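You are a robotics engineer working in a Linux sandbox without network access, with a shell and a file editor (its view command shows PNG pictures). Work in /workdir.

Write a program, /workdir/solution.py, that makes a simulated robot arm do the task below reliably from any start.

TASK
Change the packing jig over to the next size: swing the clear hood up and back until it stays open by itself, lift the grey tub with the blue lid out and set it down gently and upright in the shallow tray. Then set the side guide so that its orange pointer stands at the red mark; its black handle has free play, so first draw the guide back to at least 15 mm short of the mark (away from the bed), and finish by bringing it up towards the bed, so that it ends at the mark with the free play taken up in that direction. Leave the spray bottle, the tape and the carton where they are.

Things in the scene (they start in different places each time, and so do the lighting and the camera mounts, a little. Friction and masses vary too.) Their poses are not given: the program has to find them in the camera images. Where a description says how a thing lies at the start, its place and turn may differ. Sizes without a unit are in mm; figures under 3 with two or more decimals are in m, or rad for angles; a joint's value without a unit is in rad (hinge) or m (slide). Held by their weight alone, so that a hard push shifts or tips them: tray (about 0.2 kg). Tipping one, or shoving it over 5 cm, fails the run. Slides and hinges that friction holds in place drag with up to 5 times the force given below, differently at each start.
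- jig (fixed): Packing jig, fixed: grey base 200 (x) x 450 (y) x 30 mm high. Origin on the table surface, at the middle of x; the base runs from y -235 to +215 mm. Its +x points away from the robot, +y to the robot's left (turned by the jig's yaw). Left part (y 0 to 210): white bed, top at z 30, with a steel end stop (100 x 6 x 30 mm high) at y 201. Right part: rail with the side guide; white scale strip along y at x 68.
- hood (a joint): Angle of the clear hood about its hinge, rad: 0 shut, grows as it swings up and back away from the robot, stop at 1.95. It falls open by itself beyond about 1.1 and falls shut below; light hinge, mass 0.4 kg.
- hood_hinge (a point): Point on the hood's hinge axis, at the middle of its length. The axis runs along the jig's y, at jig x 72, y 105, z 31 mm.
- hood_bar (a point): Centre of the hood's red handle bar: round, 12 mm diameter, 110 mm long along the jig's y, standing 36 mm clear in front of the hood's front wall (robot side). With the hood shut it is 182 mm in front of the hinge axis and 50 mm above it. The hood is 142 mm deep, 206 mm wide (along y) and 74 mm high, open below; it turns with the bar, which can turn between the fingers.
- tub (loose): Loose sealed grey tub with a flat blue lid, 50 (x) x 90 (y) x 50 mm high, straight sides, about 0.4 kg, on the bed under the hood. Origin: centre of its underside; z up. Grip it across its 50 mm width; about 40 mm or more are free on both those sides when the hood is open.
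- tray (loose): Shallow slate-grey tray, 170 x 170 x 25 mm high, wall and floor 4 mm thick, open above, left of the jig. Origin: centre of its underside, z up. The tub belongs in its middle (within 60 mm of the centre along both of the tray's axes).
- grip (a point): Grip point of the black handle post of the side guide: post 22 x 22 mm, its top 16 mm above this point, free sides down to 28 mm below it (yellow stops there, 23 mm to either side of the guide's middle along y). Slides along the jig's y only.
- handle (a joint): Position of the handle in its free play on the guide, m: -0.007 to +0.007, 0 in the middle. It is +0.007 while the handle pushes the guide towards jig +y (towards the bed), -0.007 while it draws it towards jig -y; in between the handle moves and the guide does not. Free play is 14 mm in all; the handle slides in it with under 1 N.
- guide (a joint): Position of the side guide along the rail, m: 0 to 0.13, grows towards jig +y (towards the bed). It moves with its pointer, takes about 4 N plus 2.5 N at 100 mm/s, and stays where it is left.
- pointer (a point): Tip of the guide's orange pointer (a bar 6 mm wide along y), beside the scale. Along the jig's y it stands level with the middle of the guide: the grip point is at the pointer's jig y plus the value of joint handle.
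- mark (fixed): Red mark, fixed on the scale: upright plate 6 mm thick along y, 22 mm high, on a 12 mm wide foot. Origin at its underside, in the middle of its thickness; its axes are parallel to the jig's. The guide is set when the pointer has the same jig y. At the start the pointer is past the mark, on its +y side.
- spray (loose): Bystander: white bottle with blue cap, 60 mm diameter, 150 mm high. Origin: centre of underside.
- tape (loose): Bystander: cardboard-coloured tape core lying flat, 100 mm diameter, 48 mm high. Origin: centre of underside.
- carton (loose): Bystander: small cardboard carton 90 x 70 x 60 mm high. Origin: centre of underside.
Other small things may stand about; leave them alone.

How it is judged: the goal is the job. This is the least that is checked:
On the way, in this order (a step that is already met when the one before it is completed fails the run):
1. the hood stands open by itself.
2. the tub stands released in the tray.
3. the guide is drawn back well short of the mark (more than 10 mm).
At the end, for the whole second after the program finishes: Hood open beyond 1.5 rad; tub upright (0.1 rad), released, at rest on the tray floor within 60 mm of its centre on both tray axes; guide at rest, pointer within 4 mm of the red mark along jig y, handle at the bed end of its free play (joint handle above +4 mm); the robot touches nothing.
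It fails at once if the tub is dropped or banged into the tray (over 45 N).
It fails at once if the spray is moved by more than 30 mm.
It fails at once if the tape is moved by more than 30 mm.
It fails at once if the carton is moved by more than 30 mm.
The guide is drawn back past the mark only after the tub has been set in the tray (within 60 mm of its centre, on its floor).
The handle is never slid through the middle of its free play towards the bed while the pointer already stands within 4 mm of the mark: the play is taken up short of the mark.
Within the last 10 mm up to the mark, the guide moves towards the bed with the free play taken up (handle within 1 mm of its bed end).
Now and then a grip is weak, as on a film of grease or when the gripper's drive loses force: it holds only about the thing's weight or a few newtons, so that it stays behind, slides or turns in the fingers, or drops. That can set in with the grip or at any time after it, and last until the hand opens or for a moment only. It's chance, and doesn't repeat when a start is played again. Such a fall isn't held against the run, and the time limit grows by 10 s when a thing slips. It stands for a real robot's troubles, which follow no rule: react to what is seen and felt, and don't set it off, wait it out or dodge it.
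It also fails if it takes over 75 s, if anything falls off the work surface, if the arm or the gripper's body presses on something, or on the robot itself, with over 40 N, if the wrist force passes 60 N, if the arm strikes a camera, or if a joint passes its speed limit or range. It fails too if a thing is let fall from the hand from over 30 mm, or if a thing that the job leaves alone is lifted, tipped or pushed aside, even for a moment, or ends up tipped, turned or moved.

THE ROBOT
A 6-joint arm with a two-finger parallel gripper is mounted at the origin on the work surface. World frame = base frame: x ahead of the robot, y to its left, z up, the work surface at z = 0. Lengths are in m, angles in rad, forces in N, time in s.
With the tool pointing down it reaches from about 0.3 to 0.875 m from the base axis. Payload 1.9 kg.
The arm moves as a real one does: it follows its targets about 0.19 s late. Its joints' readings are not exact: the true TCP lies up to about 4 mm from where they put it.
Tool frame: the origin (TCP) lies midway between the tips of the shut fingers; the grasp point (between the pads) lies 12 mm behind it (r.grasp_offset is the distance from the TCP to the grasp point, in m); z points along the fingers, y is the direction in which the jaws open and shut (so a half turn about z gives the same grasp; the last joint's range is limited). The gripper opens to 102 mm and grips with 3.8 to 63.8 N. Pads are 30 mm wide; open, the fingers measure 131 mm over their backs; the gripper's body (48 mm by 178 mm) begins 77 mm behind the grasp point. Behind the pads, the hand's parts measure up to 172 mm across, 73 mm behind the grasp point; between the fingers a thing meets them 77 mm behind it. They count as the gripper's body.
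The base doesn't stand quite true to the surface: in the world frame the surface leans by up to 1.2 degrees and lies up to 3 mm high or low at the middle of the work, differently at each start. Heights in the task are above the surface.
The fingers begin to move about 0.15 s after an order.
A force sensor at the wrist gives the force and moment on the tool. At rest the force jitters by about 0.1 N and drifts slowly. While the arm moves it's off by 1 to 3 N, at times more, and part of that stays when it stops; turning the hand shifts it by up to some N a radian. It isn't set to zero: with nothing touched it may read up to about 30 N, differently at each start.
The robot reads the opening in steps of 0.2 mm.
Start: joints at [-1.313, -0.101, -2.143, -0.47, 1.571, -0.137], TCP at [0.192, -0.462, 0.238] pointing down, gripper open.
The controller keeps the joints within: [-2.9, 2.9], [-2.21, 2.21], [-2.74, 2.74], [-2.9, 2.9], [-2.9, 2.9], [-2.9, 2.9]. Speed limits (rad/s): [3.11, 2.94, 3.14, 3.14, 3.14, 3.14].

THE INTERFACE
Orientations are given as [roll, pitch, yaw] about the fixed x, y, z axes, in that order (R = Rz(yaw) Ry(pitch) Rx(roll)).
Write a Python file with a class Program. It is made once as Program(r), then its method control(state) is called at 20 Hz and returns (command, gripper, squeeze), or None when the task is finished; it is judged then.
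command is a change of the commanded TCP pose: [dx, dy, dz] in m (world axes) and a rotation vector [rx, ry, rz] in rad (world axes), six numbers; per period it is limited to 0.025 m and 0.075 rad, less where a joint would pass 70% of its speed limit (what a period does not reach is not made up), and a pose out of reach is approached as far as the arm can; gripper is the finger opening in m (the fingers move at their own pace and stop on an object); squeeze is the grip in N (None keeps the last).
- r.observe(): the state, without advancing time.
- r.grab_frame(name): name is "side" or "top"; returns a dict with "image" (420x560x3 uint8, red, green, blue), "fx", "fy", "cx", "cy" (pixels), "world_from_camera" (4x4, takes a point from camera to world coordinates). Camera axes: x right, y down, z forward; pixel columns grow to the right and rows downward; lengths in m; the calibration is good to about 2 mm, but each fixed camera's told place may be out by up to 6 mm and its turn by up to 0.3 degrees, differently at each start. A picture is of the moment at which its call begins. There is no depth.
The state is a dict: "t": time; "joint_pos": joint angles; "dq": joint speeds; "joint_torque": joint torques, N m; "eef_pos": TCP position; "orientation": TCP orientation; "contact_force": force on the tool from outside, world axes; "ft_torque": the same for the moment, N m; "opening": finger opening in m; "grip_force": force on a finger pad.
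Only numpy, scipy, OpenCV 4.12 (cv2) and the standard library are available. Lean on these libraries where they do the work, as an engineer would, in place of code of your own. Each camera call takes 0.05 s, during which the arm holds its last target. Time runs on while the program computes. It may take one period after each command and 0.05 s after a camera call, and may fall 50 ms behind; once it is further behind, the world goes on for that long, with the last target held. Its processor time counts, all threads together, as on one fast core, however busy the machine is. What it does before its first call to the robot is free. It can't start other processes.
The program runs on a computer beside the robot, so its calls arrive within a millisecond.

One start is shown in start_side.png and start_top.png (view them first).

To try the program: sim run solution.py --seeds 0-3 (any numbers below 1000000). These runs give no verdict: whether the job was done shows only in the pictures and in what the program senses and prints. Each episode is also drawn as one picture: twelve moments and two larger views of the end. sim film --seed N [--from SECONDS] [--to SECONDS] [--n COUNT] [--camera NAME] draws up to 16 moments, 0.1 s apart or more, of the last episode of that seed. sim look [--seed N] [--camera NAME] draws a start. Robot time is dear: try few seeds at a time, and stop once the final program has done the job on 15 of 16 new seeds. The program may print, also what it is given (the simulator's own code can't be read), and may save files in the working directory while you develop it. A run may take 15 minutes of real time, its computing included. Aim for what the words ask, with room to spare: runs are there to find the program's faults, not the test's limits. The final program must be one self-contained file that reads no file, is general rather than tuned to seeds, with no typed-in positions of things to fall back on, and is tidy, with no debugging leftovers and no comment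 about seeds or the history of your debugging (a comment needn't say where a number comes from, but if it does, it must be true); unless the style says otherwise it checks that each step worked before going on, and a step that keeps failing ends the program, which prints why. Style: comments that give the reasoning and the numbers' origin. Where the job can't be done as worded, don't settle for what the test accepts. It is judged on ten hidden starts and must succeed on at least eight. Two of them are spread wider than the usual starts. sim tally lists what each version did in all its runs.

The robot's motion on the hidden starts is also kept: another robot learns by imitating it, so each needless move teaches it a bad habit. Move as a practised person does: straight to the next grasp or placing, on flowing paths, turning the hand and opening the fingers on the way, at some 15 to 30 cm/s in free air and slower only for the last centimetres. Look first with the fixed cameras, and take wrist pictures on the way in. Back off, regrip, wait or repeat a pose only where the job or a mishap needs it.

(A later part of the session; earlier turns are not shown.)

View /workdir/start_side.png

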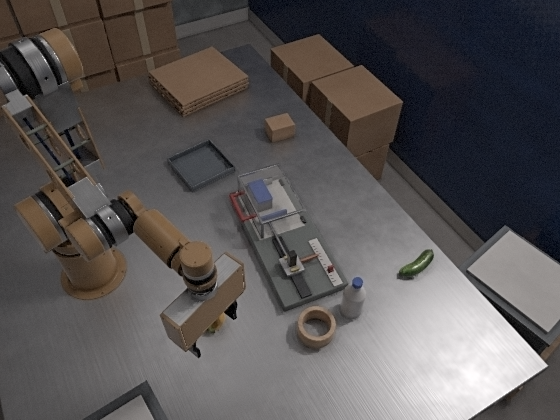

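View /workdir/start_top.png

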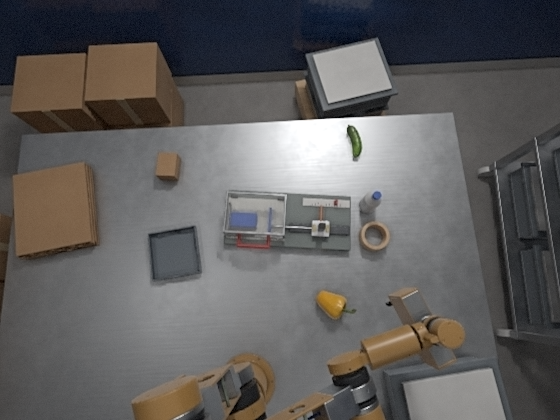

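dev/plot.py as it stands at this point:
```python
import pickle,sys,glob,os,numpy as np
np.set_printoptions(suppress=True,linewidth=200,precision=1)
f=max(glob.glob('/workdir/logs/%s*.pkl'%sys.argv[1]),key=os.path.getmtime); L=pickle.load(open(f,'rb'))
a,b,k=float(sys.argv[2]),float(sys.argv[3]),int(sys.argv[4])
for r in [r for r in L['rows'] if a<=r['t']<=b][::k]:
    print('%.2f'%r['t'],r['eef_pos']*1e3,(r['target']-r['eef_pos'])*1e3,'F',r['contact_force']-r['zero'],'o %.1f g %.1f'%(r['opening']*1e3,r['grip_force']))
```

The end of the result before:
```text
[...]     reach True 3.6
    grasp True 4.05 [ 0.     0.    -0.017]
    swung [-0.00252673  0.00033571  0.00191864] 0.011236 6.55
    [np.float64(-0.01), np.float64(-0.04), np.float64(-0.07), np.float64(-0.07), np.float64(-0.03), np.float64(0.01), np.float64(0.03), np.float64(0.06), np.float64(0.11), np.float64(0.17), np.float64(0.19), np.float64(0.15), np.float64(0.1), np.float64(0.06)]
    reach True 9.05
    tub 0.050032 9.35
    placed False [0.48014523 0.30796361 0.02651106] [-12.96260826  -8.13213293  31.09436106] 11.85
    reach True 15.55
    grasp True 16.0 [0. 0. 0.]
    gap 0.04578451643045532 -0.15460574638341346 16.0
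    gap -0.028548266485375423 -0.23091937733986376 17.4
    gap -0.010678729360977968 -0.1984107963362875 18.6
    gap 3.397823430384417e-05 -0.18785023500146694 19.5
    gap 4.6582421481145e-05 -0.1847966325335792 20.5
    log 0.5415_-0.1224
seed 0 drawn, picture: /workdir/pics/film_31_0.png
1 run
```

View /workdir/pics/film_31_0.png

```bash
cd /workdir; python3 dev/plot.py 0.54 0 3 6;  python3 dev/plot.py 0.54 3 7.2 1; echo; python3 dev/plot.py 0.54 8.8 12.6 1; echo; python3 dev/plot.py 0.54 15.3 21 2
```

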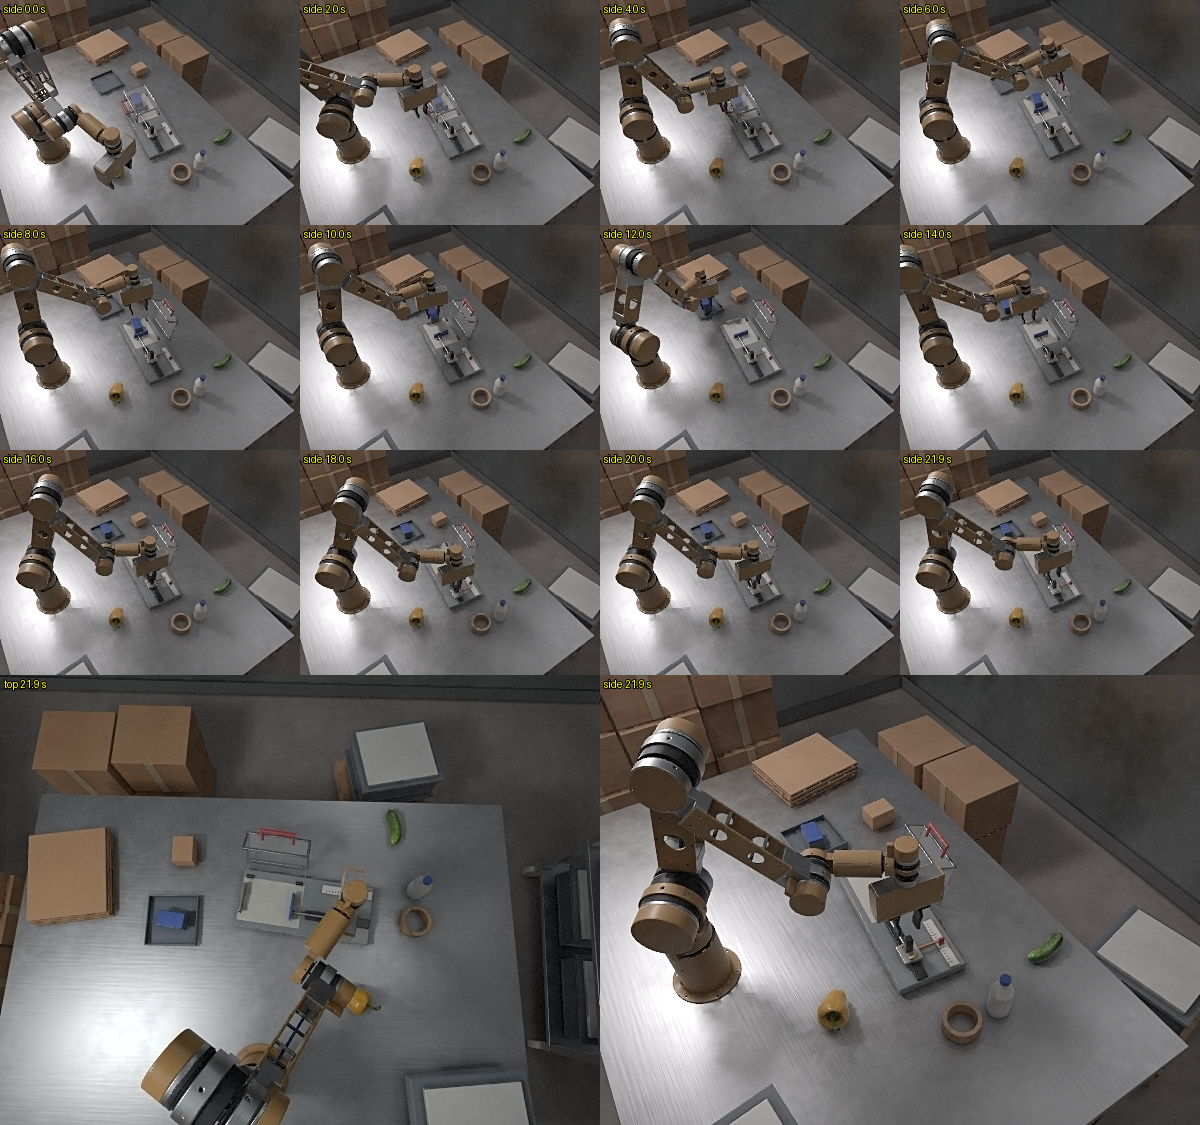

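```text
0.00 [ 192.2 -461.   237.7] [ 0.8  1.5 -0.2] F [0. 0. 0.] o 102.0 g 0.0
0.65 [ 196.5 -452.5  236.4] [19.3 34.2 -3.1] F [0. 0. 0.] o 69.5 g 0.0
0.95 [ 226.7 -400.5  232.8] [29.4 55.4 -7. ] F [0. 0. 0.] o 34.1 g 0.0
1.25 [ 267.1 -328.4  226.1] [29.4 56.6 -7.7] F [0. 0. 0.] o 33.9 g 0.0
1.55 [ 307.6 -255.2  218.6] [29.4 56.7 -7.7] F [0. 0. 0.] o 33.9 g 0.0
1.85 [ 347.5 -181.7  210.9] [29.8 56.4 -7.6] F [0. 0. 0.] o 33.9 g 0.0
2.15 [ 387.  -108.1  202.6] [30.7 56.1 -7. ] F [0. 0. 0.] o 33.9 g 0.0
2.45 [427.3 -36.9 190. ] [ 16.   31.4 -48.5] F [0. 0. 0.] o 33.9 g 0.0
2.75 [442.6  -5.6 129.2] [  1.    0.6 -26.3] F [ 0.5  1.3 -2.2] o 33.9 g 0.0
3.00 [443.2  -4.6 103.3] [  0.4  -0.4 -15.5] F [-0.4 -1.  -0.2] o 33.9 g 0.0
3.05 [443.5  -4.6 100.5] [  0.1  -0.4 -15.6] F [-0.  -0.4  0.1] o 33.9 g 0.0
3.10 [443.7  -4.7  97.6] [ -0.1  -0.4 -15.7] F [ 0.3  0.7 -0.1] o 33.9 g 0.0
3.15 [443.9  -4.7  94.6] [ -0.3  -0.3 -15.7] F [ 0.2  0.1 -0.8] o 33.9 g 0.0
3.20 [443.9  -4.8  91.4] [ -0.4  -0.3 -15.6] F [-0.3 -0.3 -0.3] o 33.9 g 0.0
3.25 [443.9  -4.8  88.2] [ -0.4  -0.3 -15.3] F [ 0.1 -0.2 -0. ] o 33.9 g 0.0
3.30 [443.9  -4.8  85. ] [ -0.3  -0.3 -15.1] F [ 0.  -0.2 -0.7] o 33.9 g 0.0
3.35 [443.9  -4.8  81.8] [ -0.3  -0.3 -14.9] F [-0.3 -0.6 -0.1] o 33.9 g 0.0
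3.40 [443.8  -4.8  78.6] [ -0.3  -0.3 -14.6] F [-0.4 -0.2 -0.1] o 33.9 g 0.0
3.45 [443.8  -4.8  75.5] [ -0.2  -0.2 -11.5] F [-0.3  0.1  0. ] o 33.9 g 0.0
3.50 [443.8  -4.9  72.4] [-0.2 -0.1 -8.4] F [ 0.3  0.5 -0.8] o 33.9 g 0.0
3.55 [443.6  -5.   69.4] [-0.  -0.  -5.4] F [ 0.3 -0.4 -1. ] o 33.9 g 0.0
3.60 [443.1  -5.1  66.8] [ 0.4  0.  -2.8] F [-0.5  0.2 -1.5] o 33.9 g 0.0
3.65 [442.9  -5.2  65.3] [ 0.6  0.1 -1.3] F [-0.3  0.1 -1.1] o 33.9 g 0.0
3.70 [443.1  -5.3  64.8] [ 0.5  0.2 -0.8] F [-0.2  0.1 -0.7] o 33.9 g 0.0
3.75 [443.4  -5.4  65. ] [ 0.1  0.3 -1. ] F [-0.   0.2 -0.9] o 33.9 g 0.0
3.80 [443.8  -5.5  65.3] [-0.2  0.4 -1.3] F [-0.  -0.  -0.3] o 27.6 g 0.0
3.85 [443.9  -5.5  65.4] [-0.4  0.5 -1.4] F [-0.1  0.1 -0.4] o 15.5 g 0.0
3.90 [443.8  -5.5  65.4] [-0.3  0.5 -1.4] F [-3.4  0.4  3.4] o 11.9 g 8.0
3.95 [443.8  -5.5  65.4] [-0.3  0.5 -1.4] F [-4.8  0.9  4.3] o 11.7 g 20.0
4.00 [443.8  -5.5  65.4] [-0.3  0.5 -1.4] F [-6.8  1.3  6.4] o 11.7 g 20.0
4.05 [443.9  -5.5  65.4] [-0.1  0.4  0.4] F [-8.3  1.3  8.2] o 11.7 g 20.0
4.10 [443.8  -5.5  65.3] [0.6 0.3 3.9] F [-8.1  1.2  8.6] o 11.7 g 20.0
4.15 [443.8  -5.5  65.4] [1.9 0.2 8.9] F [-7.5  1.5  6.8] o 11.7 g 20.0
4.20 [443.8  -5.5  65.6] [ 4.6 -0.2 15.2] F [ 9.6 -1.  -6.1] o 11.7 g 20.0
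4.25 [444.1  -5.5  66.8] [ 8.  -0.6 21.9] F [11.4 -0.8 -6.8] o 11.7 g 20.0
4.30 [444.8  -5.7  69.3] [11.5 -1.1 27.3] F [11.8 -0.6 -7.7] o 11.7 g 20.0
4.35 [446.   -5.9  73.3] [14.7 -1.4 31.2] F [ 9.5 -0.8 -8.2] o 11.7 g 20.0
4.40 [447.8  -6.2  78.4] [17.4 -1.7 33.8] F [ 1.6  1.  -4.9] o 11.7 g 20.0
4.45 [449.9  -6.5  84.3] [20.1 -2.  35.5] F [-4.5  2.4 -2.9] o 11.7 g 20.0
4.50 [452.5  -6.9  90.8] [22.4 -2.3 36.6] F [-13.8   3.7   1.7] o 11.7 g 20.0
4.55 [455.5  -7.4  97.5] [24.3 -2.4 37.5] F [-22.5   6.1   6.8] o 11.7 g 20.0
4.60 [458.9  -7.9 104.3] [26.  -2.6 38.1] F [-32.2   5.3  13.5] o 11.7 g 20.0
4.65 [462.7  -8.5 111.4] [27.6 -2.8 38.3] F [-38.6   5.5  18.5] o 11.9 g 20.0
4.70 [467.3  -9.2 118.9] [28.8 -2.9 37.6] F [-40.2   4.1  21.7] o 12.1 g 20.0
4.75 [472.8 -10.  127.1] [29.5 -2.9 36.2] F [-40.2   3.7  25.2] o 12.3 g 20.0
4.80 [478.9 -10.8 135.5] [29.9 -2.8 34.1] F [-40.    4.2  27.1] o 12.1 g 20.0
4.85 [485.4 -11.8 143.9] [30.2 -2.8 31.5] F [-18.1   1.   11.3] o 11.7 g 20.0
4.90 [492.6 -12.8 152.1] [30.9 -2.8 27.5] F [ 12.1  -1.8 -14.3] o 11.7 g 20.0
4.95 [499.  -13.7 158.9] [32.7 -3.  24.3] F [ 21.2  -1.5 -26.2] o 11.7 g 20.0
5.00 [505.  -14.6 164.5] [35.2 -3.3 21.8] F [ 18.9  -1.7 -25.7] o 11.7 g 20.0
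5.05 [511.4 -15.5 169.8] [37.3 -3.5 19.6] F [  9.5  -0.8 -17.6] o 11.7 g 20.0
5.10 [518.9 -16.5 175.3] [38.2 -3.6 17.4] F [-5.9  0.6  0.5] o 11.7 g 20.0
5.15 [527.5 -17.7 180.9] [38.2 -3.5 14.7] F [-5.9 -0.5  0.8] o 11.7 g 20.0
5.20 [536.1 -18.9 185.6] [38.4 -3.5 12.5] F [-3.9 -0.8  2.3] o 11.7 g 20.0
5.25 [544.6 -20.  189.5] [38.8 -3.6 10.9] F [-4.6 -1.   6. ] o 11.7 g 20.0
5.30 [553.1 -21.2 192.9] [39.3 -3.6  9.2] F [-2.8  0.6  4.6] o 11.7 g 20.0
5.35 [561.4 -22.3 195.7] [40.1 -3.7  7.8] F [-3.4  1.1  6.8] o 11.7 g 20.0
5.40 [569.9 -23.4 198.2] [40.8 -3.8  6.2] F [-3.5  1.6  2.2] o 11.7 g 20.0
5.45 [578.5 -24.6 200.2] [41.5 -3.9  4.5] F [-2.2  0.7  2. ] o 11.7 g 20.0
5.50 [587.2 -25.7 201.9] [42.  -4.   2.9] F [-2.3  0.1  0.5] o 11.7 g 20.0
5.55 [596.  -26.9 203.1] [42.5 -4.   1.2] F [-1.3  1.3  1.2] o 11.7 g 20.0
5.60 [605.1 -28.1 204.2] [42.6 -4.  -0.7] F [-1.7  0.9  1.1] o 11.7 g 20.0
5.65 [614.4 -29.4 205. ] [42.5 -4.  -2.7] F [-1.8  0.9  1.3] o 11.7 g 20.0
5.70 [623.6 -30.6 205.3] [42.3 -3.9 -4.7] F [-1.2  0.5  1.9] o 11.7 g 20.0
5.75 [632.8 -31.9 205.1] [42.  -3.9 -6.6] F [-0.3 -0.1  0.7] o 11.7 g 20.0
5.80 [641.9 -33.1 204.5] [41.7 -3.8 -8.5] F [0.  0.6 0.5] o 11.7 g 20.0
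5.85 [651.  -34.3 203.3] [ 41.3  -3.8 -10.3] F [-0.4  0.6 -0.2] o 11.7 g 20.0
5.90 [660.  -35.4 201.8] [ 40.7  -3.8 -12.1] F [-0.2 -0.4  1.9] o 11.7 g 20.0
5.95 [668.9 -36.6 199.9] [ 38.2  -3.5 -13.1] F [1.  1.3 0.9] o 11.7 g 20.0
6.00 [677.7 -37.7 197.5] [ 33.9  -2.9 -12.9] F [1.1 2.2 1.1] o 11.4 g 20.0
6.05 [686.3 -38.8 194.8] [ 28.1  -2.2 -11.6] F [0.6 1.7 1.3] o 11.4 g 20.0
6.10 [694.1 -39.8 191.9] [ 22.8  -1.6 -10.1] F [2.  2.5 3. ] o 11.4 g 20.0
6.15 [700.9 -40.6 189.1] [18.7 -1.1 -8.8] F [2.2 2.1 3.6] o 11.4 g 20.0
6.20 [706.2 -41.3 186.7] [16.  -0.7 -7.9] F [2.4 2.  3.5] o 11.4 g 20.0
6.25 [710.4 -41.8 184.7] [14.3 -0.5 -7.4] F [1.5 1.7 2.7] o 11.4 g 20.0
6.30 [713.7 -42.2 183. ] [13.5 -0.5 -7.3] F [0.5 0.3 1.1] o 11.2 g 20.0
6.35 [716.7 -42.6 181.5] [11.9 -0.3 -6.6] F [0.1 0.5 0.3] o 11.2 g 19.9
6.40 [719.4 -42.9 180. ] [ 9.1  0.  -5.1] F [-0.4  0.2 -1.8] o 11.2 g 19.8
6.45 [722.  -43.3 178.4] [ 6.5  0.4 -3.6] F [-0.3  0.2 -1.9] o 11.2 g 19.7
6.50 [724.3 -43.5 177.1] [ 4.2  0.6 -2.3] F [-0.3 -0.6 -1.4] o 11.2 g 19.7
6.55 [725.9 -43.7 176.1] [ 2.6  0.8 -1.3] F [-0.1 -1.4 -1.4] o 11.2 g 19.7
6.60 [726.9 -43.8 175.5] [ 1.7  0.9 -0.7] F [-0.1 -1.5 -1.4] o 11.2 g 19.7
6.65 [727.3 -43.9 175.3] [ 1.2  1.  -0.4] F [-0.6 -1.7 -2.4] o 11.2 g 19.7
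6.70 [727.5 -43.9 175.2] [ 1.   1.  -0.3] F [-1.3 -1.8 -3.1] o 11.2 g 19.7
6.75 [728.1 -43.7 175.9] [ 0.4  0.8 -1.1] F [ 0.9 -0.2 -0.3] o 17.6 g 0.5
6.80 [728.7 -43.6 176.8] [-0.2  0.7 -1.9] F [ 1.5 -0.2 -0.4] o 28.6 g 0.8
6.85 [729.  -43.5 177.1] [-1.   0.7 -0.6] F [0. 0. 0.] o 33.5 g 0.0
6.95 [729.  -43.3 176.9] [-2.2  0.7  2.9] F [0. 0. 0.] o 35.6 g 0.0
7.00 [729.  -43.3 176.8] [-4.2  1.1  7.8] F [0. 0. 0.] o 35.8 g 0.0
7.05 [728.9 -43.3 176.9] [-7.4  1.9 13.8] F [0. 0. 0.] o 36.0 g 0.0
7.10 [728.2 -43.2 177.5] [-11.9   3.2  20.1] F [0. 0. 0.] o 36.0 g 0.0
7.15 [726.7 -43.  179.4] [-17.8   5.2  25.3] F [0. 0. 0.] o 36.0 g 0.0
7.20 [724.6 -42.6 183.1] [-25.8   8.2  27.6] F [0. 0. 0.] o 36.0 g 0.0

8.80 [548.7  22.1  65.5] [ -0.5   0.5 -15.1] F [1.9 0.9 0.2] o 78.0 g 0.0
8.85 [548.6  22.1  62.3] [ -0.4   0.5 -14.3] F [ 1.1  1.  -0.2] o 78.0 g 0.0
8.90 [548.5  22.1  59.2] [ -0.3   0.5 -11.2] F [1.4 0.3 0.1] o 78.0 g 0.0
8.95 [548.4  22.1  56.1] [-0.3  0.5 -8.1] F [0.4 0.3 0.1] o 78.0 g 0.0
9.00 [548.2  22.1  53.2] [-0.   0.5 -5.2] F [1.4 0.3 0.6] o 78.0 g 0.0
9.05 [547.9  22.2  50.8] [ 0.3  0.5 -2.8] F [1.1 0.2 0. ] o 78.0 g 0.0
9.10 [547.7  22.2  49.4] [ 0.5  0.4 -1.4] F [1.2 0.8 0. ] o 78.0 g 0.0
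9.15 [547.9  22.2  49. ] [ 0.3  0.4 -1. ] F [1.6 0.7 0.3] o 78.0 g 0.0
9.20 [548.1  22.1  49. ] [ 0.1  0.5 -1. ] F [1.6 0.5 0.2] o 78.0 g 0.0
9.25 [548.4  22.1  49.2] [-0.2  0.5 -1.2] F [1.4 0.8 0.7] o 71.4 g 0.0
9.30 [548.5  22.1  49.3] [-0.3  0.5 -1.3] F [1.5 0.6 0.5] o 59.4 g 0.0
9.35 [548.6  22.1  49.4] [-0.4  0.5  0.3] F [0. 0. 0.] o 50.0 g 34.9
9.40 [548.6  22.1  49.4] [-0.4  0.5  3.8] F [0. 0. 0.] o 50.0 g 34.9
9.45 [548.6  22.1  49.4] [-0.4  0.5  9.1] F [0. 0. 0.] o 50.0 g 34.9
9.50 [548.3  22.1  49.4] [-0.1  0.5 16.1] F [0. 0. 0.] o 50.0 g 34.8
9.55 [547.3  22.2  49.8] [ 0.9  0.4 24.5] F [0. 0. 0.] o 50.0 g 34.8
9.60 [546.6  22.3  51.8] [ 1.6  0.4 32.9] F [0. 0. 0.] o 50.0 g 34.8
9.65 [546.2  22.3  56. ] [ 1.5  2.  40.8] F [0. 0. 0.] o 50.0 g 34.8
9.70 [546.   22.3  62.1] [ 0.2  8.7 46.7] F [0. 0. 0.] o 50.0 g 34.8
9.75 [545.9  22.4  69.9] [-2.7 20.4 45.5] F [0. 0. 0.] o 50.0 g 34.8
9.80 [546.   23.2  79.5] [-6.  33.2 37.3] F [0. 0. 0.] o 50.0 g 34.8
9.85 [546.1  25.7  90.3] [-9.4 44.2 26.1] F [0. 0. 0.] o 50.0 g 34.8
9.90 [546.   31.1 100.9] [-12.6  52.5  14.9] F [0. 0. 0.] o 50.0 g 34.8
9.95 [545.4  39.5 109.7] [-15.3  57.7   5.7] F [0. 0. 0.] o 50.0 g 34.8
10.00 [544.   50.2 115.4] [-17.1  60.5  -0.5] F [0. 0. 0.] o 50.0 g 34.8
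10.05 [541.2  62.5 117.8] [-17.6  61.8  -3.4] F [0. 0. 0.] o 50.0 g 34.8
10.10 [537.5  75.6 118.1] [-17.3  62.4  -4.1] F [0. 0. 0.] o 50.0 g 34.8
10.15 [533.7  88.9 117.4] [-16.7  62.6  -4. ] F [0. 0. 0.] o 50.0 g 34.8
10.20 [530.  102.4 116.7] [-16.3  62.7  -3.7] F [0. 0. 0.] o 50.0 g 34.8
10.25 [526.4 115.9 116. ] [-16.   62.8  -3.5] F [0. 0. 0.] o 50.0 g 34.8
10.30 [523.  129.4 115.7] [-15.9  62.9  -3.7] F [0. 0. 0.] o 50.0 g 34.8
10.35 [519.3 142.9 115.2] [-15.5  63.   -3.6] F [0. 0. 0.] o 50.0 g 34.8
10.40 [515.5 156.4 114.4] [-15.   63.1  -3.3] F [0. 0. 0.] o 50.0 g 34.8
10.45 [512.  169.9 113.8] [-14.8  63.2  -3.2] F [0. 0. 0.] o 50.0 g 34.8
10.50 [508.8 183.5 113.3] [-14.8  63.3  -3.2] F [0. 0. 0.] o 50.0 g 34.8
10.55 [505.5 197.  112.9] [-14.9  63.3  -3.2] F [0. 0. 0.] o 50.0 g 34.8
10.60 [502.4 210.6 112.5] [-15.   63.3  -3.3] F [0. 0. 0.] o 50.0 g 34.8
10.65 [499.3 224.3 112.2] [-15.2  63.1  -5.2] F [0. 0. 0.] o 50.0 g 34.8
10.70 [496.2 237.9 112. ] [-15.   61.1 -11.9] F [0. 0. 0.] o 50.0 g 34.8
10.75 [493.1 251.5 111.5] [-13.5  54.4 -23.3] F [0. 0. 0.] o 50.0 g 34.8
10.80 [489.9 265.  110.4] [-10.8  43.  -34.7] F [0. 0. 0.] o 50.0 g 34.8
10.85 [487.2 278.  108. ] [ -8.1  30.1 -43.1] F [0. 0. 0.] o 50.0 g 34.8
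10.90 [485.1 289.3 103.1] [ -6.   18.7 -47.1] F [0. 0. 0.] o 50.0 g 34.8
10.95 [483.1 297.6  94.9] [ -4.   10.5 -45.8] F [0. 0. 0.] o 50.0 g 34.8
11.00 [481.  302.5  84.4] [ -1.9   5.5 -40.2] F [0. 0. 0.] o 50.0 g 34.8
11.05 [479.3 304.9  73.4] [ -0.2   3.1 -31.7] F [0. 0. 0.] o 50.0 g 34.8
11.10 [478.4 306.1  63.5] [  0.7   2.  -23.3] F [0. 0. 0.] o 50.0 g 34.8
11.15 [477.8 306.5  55.4] [  1.3   1.5 -16.7] F [-0.7  1.  -0.3] o 50.0 g 34.8
11.20 [477.5 306.6  49.3] [  1.6   1.4 -12.1] F [-0.9  1.5 -0.3] o 50.0 g 34.8
11.25 [477.6 306.7  45.3] [ 1.5  1.3 -9.6] F [-0.   0.9  0.6] o 50.0 g 34.8
11.30 [478.  306.9  42.9] [ 1.1  1.1 -8.7] F [-0.3  0.3  1.3] o 50.0 g 34.8
11.35 [478.5 307.1  41.4] [ 0.6  0.9 -8.7] F [-0.3  0.7  1.4] o 50.0 g 34.8
11.40 [478.9 307.3  40.1] [ 0.2  0.7 -9. ] F [-0.   0.4  1.5] o 50.0 g 34.8
11.45 [479.3 307.5  38.9] [-0.2  0.6 -9.2] F [-0.   0.6  1.1] o 50.0 g 34.8
11.50 [479.6 307.6  37.4] [-0.5  0.5 -9.2] F [-0.   0.7  0.7] o 50.0 g 34.8
11.55 [479.6 307.6  35.7] [-0.5  0.4 -9. ] F [0.2 0.9 1.5] o 50.0 g 34.8
11.60 [479.6 307.5  33.9] [-0.5  0.5 -8.7] F [-0.3  0.7  1.5] o 50.0 g 34.8
11.65 [479.5 307.5  32.1] [-0.4  0.5 -8.4] F [0.2 0.8 2. ] o 50.0 g 34.8
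11.70 [479.4 307.4  30.3] [-0.3  0.6 -8.2] F [-0.1  0.3  1.4] o 50.0 g 34.8
11.75 [479.4 307.4  28.7] [-0.3  0.6 -8. ] F [0.3 0.  1.5] o 50.0 g 34.8
11.80 [479.3 307.5  27. ] [-0.2  0.5 -7.9] F [0.2 0.8 1.7] o 50.0 g 34.8
11.85 [480.1 308.   26.5] [-0.7 -0.5  1.8] F [-13.   -8.1  31.1] o 50.0 g 34.9
11.90 [481.2 308.5  26.4] [-1.8 -1.   1.9] F [-13.6  -7.9  35.9] o 49.8 g 35.0
11.95 [481.7 308.7  26.4] [-2.3 -1.2  1.9] F [-12.7  -7.3  32.7] o 49.8 g 35.0
12.00 [481.3 308.5  26.4] [-1.9 -1.   1.9] F [1.3 0.9 3.6] o 49.8 g 34.9
12.05 [480.4 308.1  26.7] [-1.  -0.6  1.6] F [-0.3  0.7  0.6] o 49.8 g 34.9
12.10 [480.5 308.1  27.9] [-1.1 -0.6  0.4] F [-0.   0.5  4.7] o 56.4 g 0.0
12.15 [480.8 308.3  29.2] [-1.4 -0.8 -0.9] F [0.6 0.6 5.3] o 67.0 g 0.0
12.20 [480.7 308.2  29.8] [-1.3 -0.7  0.3] F [0. 0. 0.] o 71.4 g 0.0
12.25 [480.4 308.1  29.9] [-1.  -0.6  3.7] F [0. 0. 0.] o 73.1 g 0.0
12.30 [480.  307.9  29.7] [-0.6 -0.4  9.1] F [0. 0. 0.] o 73.8 g 0.0
12.35 [479.4 307.6  29.7] [-0.  -0.1 16.1] F [0. 0. 0.] o 74.0 g 0.0
12.40 [478.9 307.3  30.6] [ 0.5  0.2 23.9] F [0. 0. 0.] o 74.0 g 0.0
12.45 [478.5 307.   33.1] [ 0.8  0.5 31.9] F [0. 0. 0.] o 74.0 g 0.0
12.50 [478.5 306.8  37.5] [ 0.9  0.7 39.8] F [0. 0. 0.] o 74.0 g 0.0
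12.55 [478.6 306.8  43.8] [ 0.8  0.7 47.5] F [0. 0. 0.] o 74.0 g 0.0
12.60 [478.6 306.7  51.7] [ 0.8  0.8 53.6] F [0. 0. 0.] o 74.0 g 0.0

15.30 [ 495.2 -221.7   92.2] [ -0.7   0.1 -15.7] F [-0.1  1.4 -1.5] o 50.0 g 0.0
15.40 [ 495.  -221.8   85.6] [ -0.5   0.2 -11.6] F [ 0.1  1.3 -0.8] o 50.0 g 0.0
15.50 [ 494.7 -221.8   79.3] [-0.2  0.2 -5.3] F [ 0.4  1.  -1.1] o 50.0 g 0.0
15.60 [ 494.2 -221.7   75.5] [ 0.3  0.1 -1.5] F [ 0.3  0.9 -1.4] o 50.0 g 0.0
15.70 [ 494.5 -221.9   75.1] [-0.   0.4 -1.1] F [ 0.2  1.5 -1.2] o 50.0 g 0.0
15.80 [ 494.8 -222.1   75.4] [-0.4  0.5 -1.4] F [ 0.1  1.6 -1.4] o 31.4 g 0.0
15.90 [ 495.9 -221.7   75.9] [-1.4  0.2 -1.9] F [13.7  0.4 -7.1] o 21.8 g 50.0
16.00 [ 495.9 -221.9   75.9] [-1.4 -1.5 -1.9] F [12.5  0.5 -6.2] o 21.8 g 50.0
16.15 [ 495.9 -221.9   75.9] [-1.9 -8.9 -2. ] F [11.7  0.6 -5.8] o 21.8 g 50.0
16.25 [ 495.7 -223.8   75.8] [ -2.6 -14.9  -2. ] F [ 4.7  2.1 -1.9] o 21.8 g 50.0
16.35 [ 495.3 -228.1   75.6] [ -3.5 -18.5  -1.3] F [-5.3 13.1 13. ] o 21.8 g 50.1
16.45 [ 494.4 -235.    75.6] [ -3.8 -19.5  -0.8] F [-4.7 12.9 10.8] o 21.8 g 50.1
16.55 [ 493.3 -242.4   75.6] [ -3.8 -20.   -0.7] F [ 1.4 12.9  3.8] o 21.8 g 50.0
16.65 [ 492.3 -249.8   75.5] [ -3.8 -20.6  -0.7] F [ 6.2 12.  -1.3] o 21.8 g 50.0
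16.75 [ 491.3 -257.4   75.5] [ -3.7 -21.   -0.6] F [ 7.4 12.3 -3. ] o 21.8 g 50.0
16.85 [ 490.3 -265.2   75.4] [ -3.6 -21.1  -0.5] F [ 8.2 11.9 -3.2] o 21.8 g 50.0
16.95 [ 489.3 -273.    75.3] [ -3.5 -21.2  -0.4] F [ 7.4 11.6 -3.3] o 21.8 g 50.0
17.05 [ 488.2 -280.9   75.2] [ -3.3 -19.7  -0.3] F [ 6.4 11.7 -2. ] o 21.8 g 50.0
17.15 [ 487.2 -288.7   75.1] [ -2.3 -11.9  -0.2] F [ 5.  12.3 -1.5] o 21.8 g 50.0
17.25 [ 486.4 -294.7   75.1] [-1.5 -5.9 -0.2] F [ 5.8 10.6 -2.6] o 21.8 g 50.0
17.35 [ 486.1 -297.1   75.1] [-1.2 -3.5 -0.2] F [ 6.9 10.1 -4. ] o 21.8 g 50.0
17.50 [ 486.  -297.8   75.1] [-0.5  1.4 -0.2] F [ 6.5  9.9 -4.2] o 21.8 g 50.0
17.60 [ 486.  -297.8   75.1] [ 0.3  6.3 -0.2] F [ 6.5  8.9 -4.7] o 21.8 g 50.0
17.70 [ 486.1 -296.9   75.1] [ 1.3 10.4 -0.7] F [ 11.5  -0.7 -11.6] o 21.8 g 50.0
17.80 [ 486.6 -293.4   75.1] [ 1.8 11.8 -1. ] F [ 9.3 -0.2 -7.8] o 21.8 g 50.0
17.90 [ 487.2 -289.1   75.1] [ 1.9 12.5 -1. ] F [ 4.1  0.9 -3.2] o 21.8 g 50.0
18.00 [ 487.9 -284.6   75.1] [ 1.9 13.  -1. ] F [-0.9  1.3  1.7] o 21.8 g 50.0
18.10 [ 488.3 -280.7   75.2] [ 2.2 14.  -1.4] F [ 3.1 -9.8 -6.8] o 21.8 g 50.0
18.20 [ 488.9 -276.4   75.2] [ 2.3 14.6 -1.5] F [  0.8 -10.1  -4.7] o 21.8 g 50.0
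18.30 [ 489.6 -271.8   75.3] [ 1.7 10.4 -1.6] F [-0.4 -9.4 -1.2] o 21.8 g 50.0
18.40 [ 490.1 -267.7   75.3] [ 1.1  6.3 -1.6] F [-2.6 -8.1  0.5] o 21.8 g 50.0
18.50 [ 490.4 -265.8   75.3] [ 0.9  4.4 -1.6] F [-3.6 -8.1  1.3] o 21.8 g 50.0
18.60 [ 490.5 -265.3   75.3] [ 0.9  4.9 -1.6] F [-3.8 -7.7  1.9] o 21.8 g 50.0
18.75 [ 490.5 -265.1   75.3] [ 1.2  6.7 -1.6] F [-3.2 -8.   1.6] o 21.8 g 50.0
18.85 [ 490.6 -264.4   75.3] [ 1.4  7.9 -1.6] F [-3.3 -8.1  1.6] o 21.8 g 50.0
18.95 [ 490.8 -262.8   75.3] [ 1.4  8.3 -1.6] F [-3.2 -8.1  1.4] o 21.8 g 50.0
19.05 [ 491.  -260.9   75.3] [ 1.4  8.4 -1.6] F [-3.5 -8.5  2. ] o 21.8 g 50.0
19.15 [ 491.3 -259.    75.4] [ 1.4  8.1 -1.7] F [-4.  -8.5  2.4] o 21.8 g 50.0
19.25 [ 491.6 -257.1   75.4] [ 1.1  6.2 -1.7] F [-4.9 -8.   2.9] o 21.8 g 50.0
19.35 [ 491.8 -255.6   75.4] [ 0.9  4.7 -1.7] F [-5.  -7.9  2.8] o 21.8 g 50.0
19.45 [ 491.8 -255.    75.4] [ 0.8  4.1 -1.7] F [-5.3 -7.5  3.5] o 21.8 g 50.0
19.60 [ 491.9 -254.8   75.4] [ 0.8  3.9 -1.7] F [-4.8 -7.5  3.6] o 21.8 g 50.0
19.70 [ 491.9 -254.8   75.4] [ 0.8  3.9 -1.7] F [-4.7 -7.5  3.1] o 21.8 g 50.0
19.80 [ 492.6 -252.4   74.9] [ 0.1  1.5 -1.2] F [-0.   1.9 -1.2] o 37.9 g 0.0
19.90 [ 492.9 -251.6   74.8] [-0.2  0.8  4.2] F [-0.4  1.3 -1.4] o 43.2 g 0.0
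20.00 [ 492.5 -251.1   74.7] [ 0.2  0.2 16.5] F [ 0.3  1.4 -1.8] o 43.9 g 0.0
20.10 [ 491.3 -250.3   77.8] [ 1.4 -0.6 32.7] F [ 0.2  0.7 -2.4] o 43.9 g 0.0
20.20 [ 491.4 -250.3   88.5] [ 1.3 -0.5 38. ] F [-0.1  0.9 -1.7] o 44.1 g 0.0
20.30 [ 492.3 -250.9  105.5] [ 0.4  0.1 28.2] F [ 0.2  1.9 -1.3] o 44.1 g 0.0
20.40 [ 493.4 -251.7  122.6] [-0.7  0.8 11.1] F [-0.1  1.5 -0.4] o 44.1 g 0.0
20.50 [ 493.9 -252.   132.5] [-1.2  1.2  1.2] F [-0.1  1.1 -0.6] o 44.1 g 0.0
```

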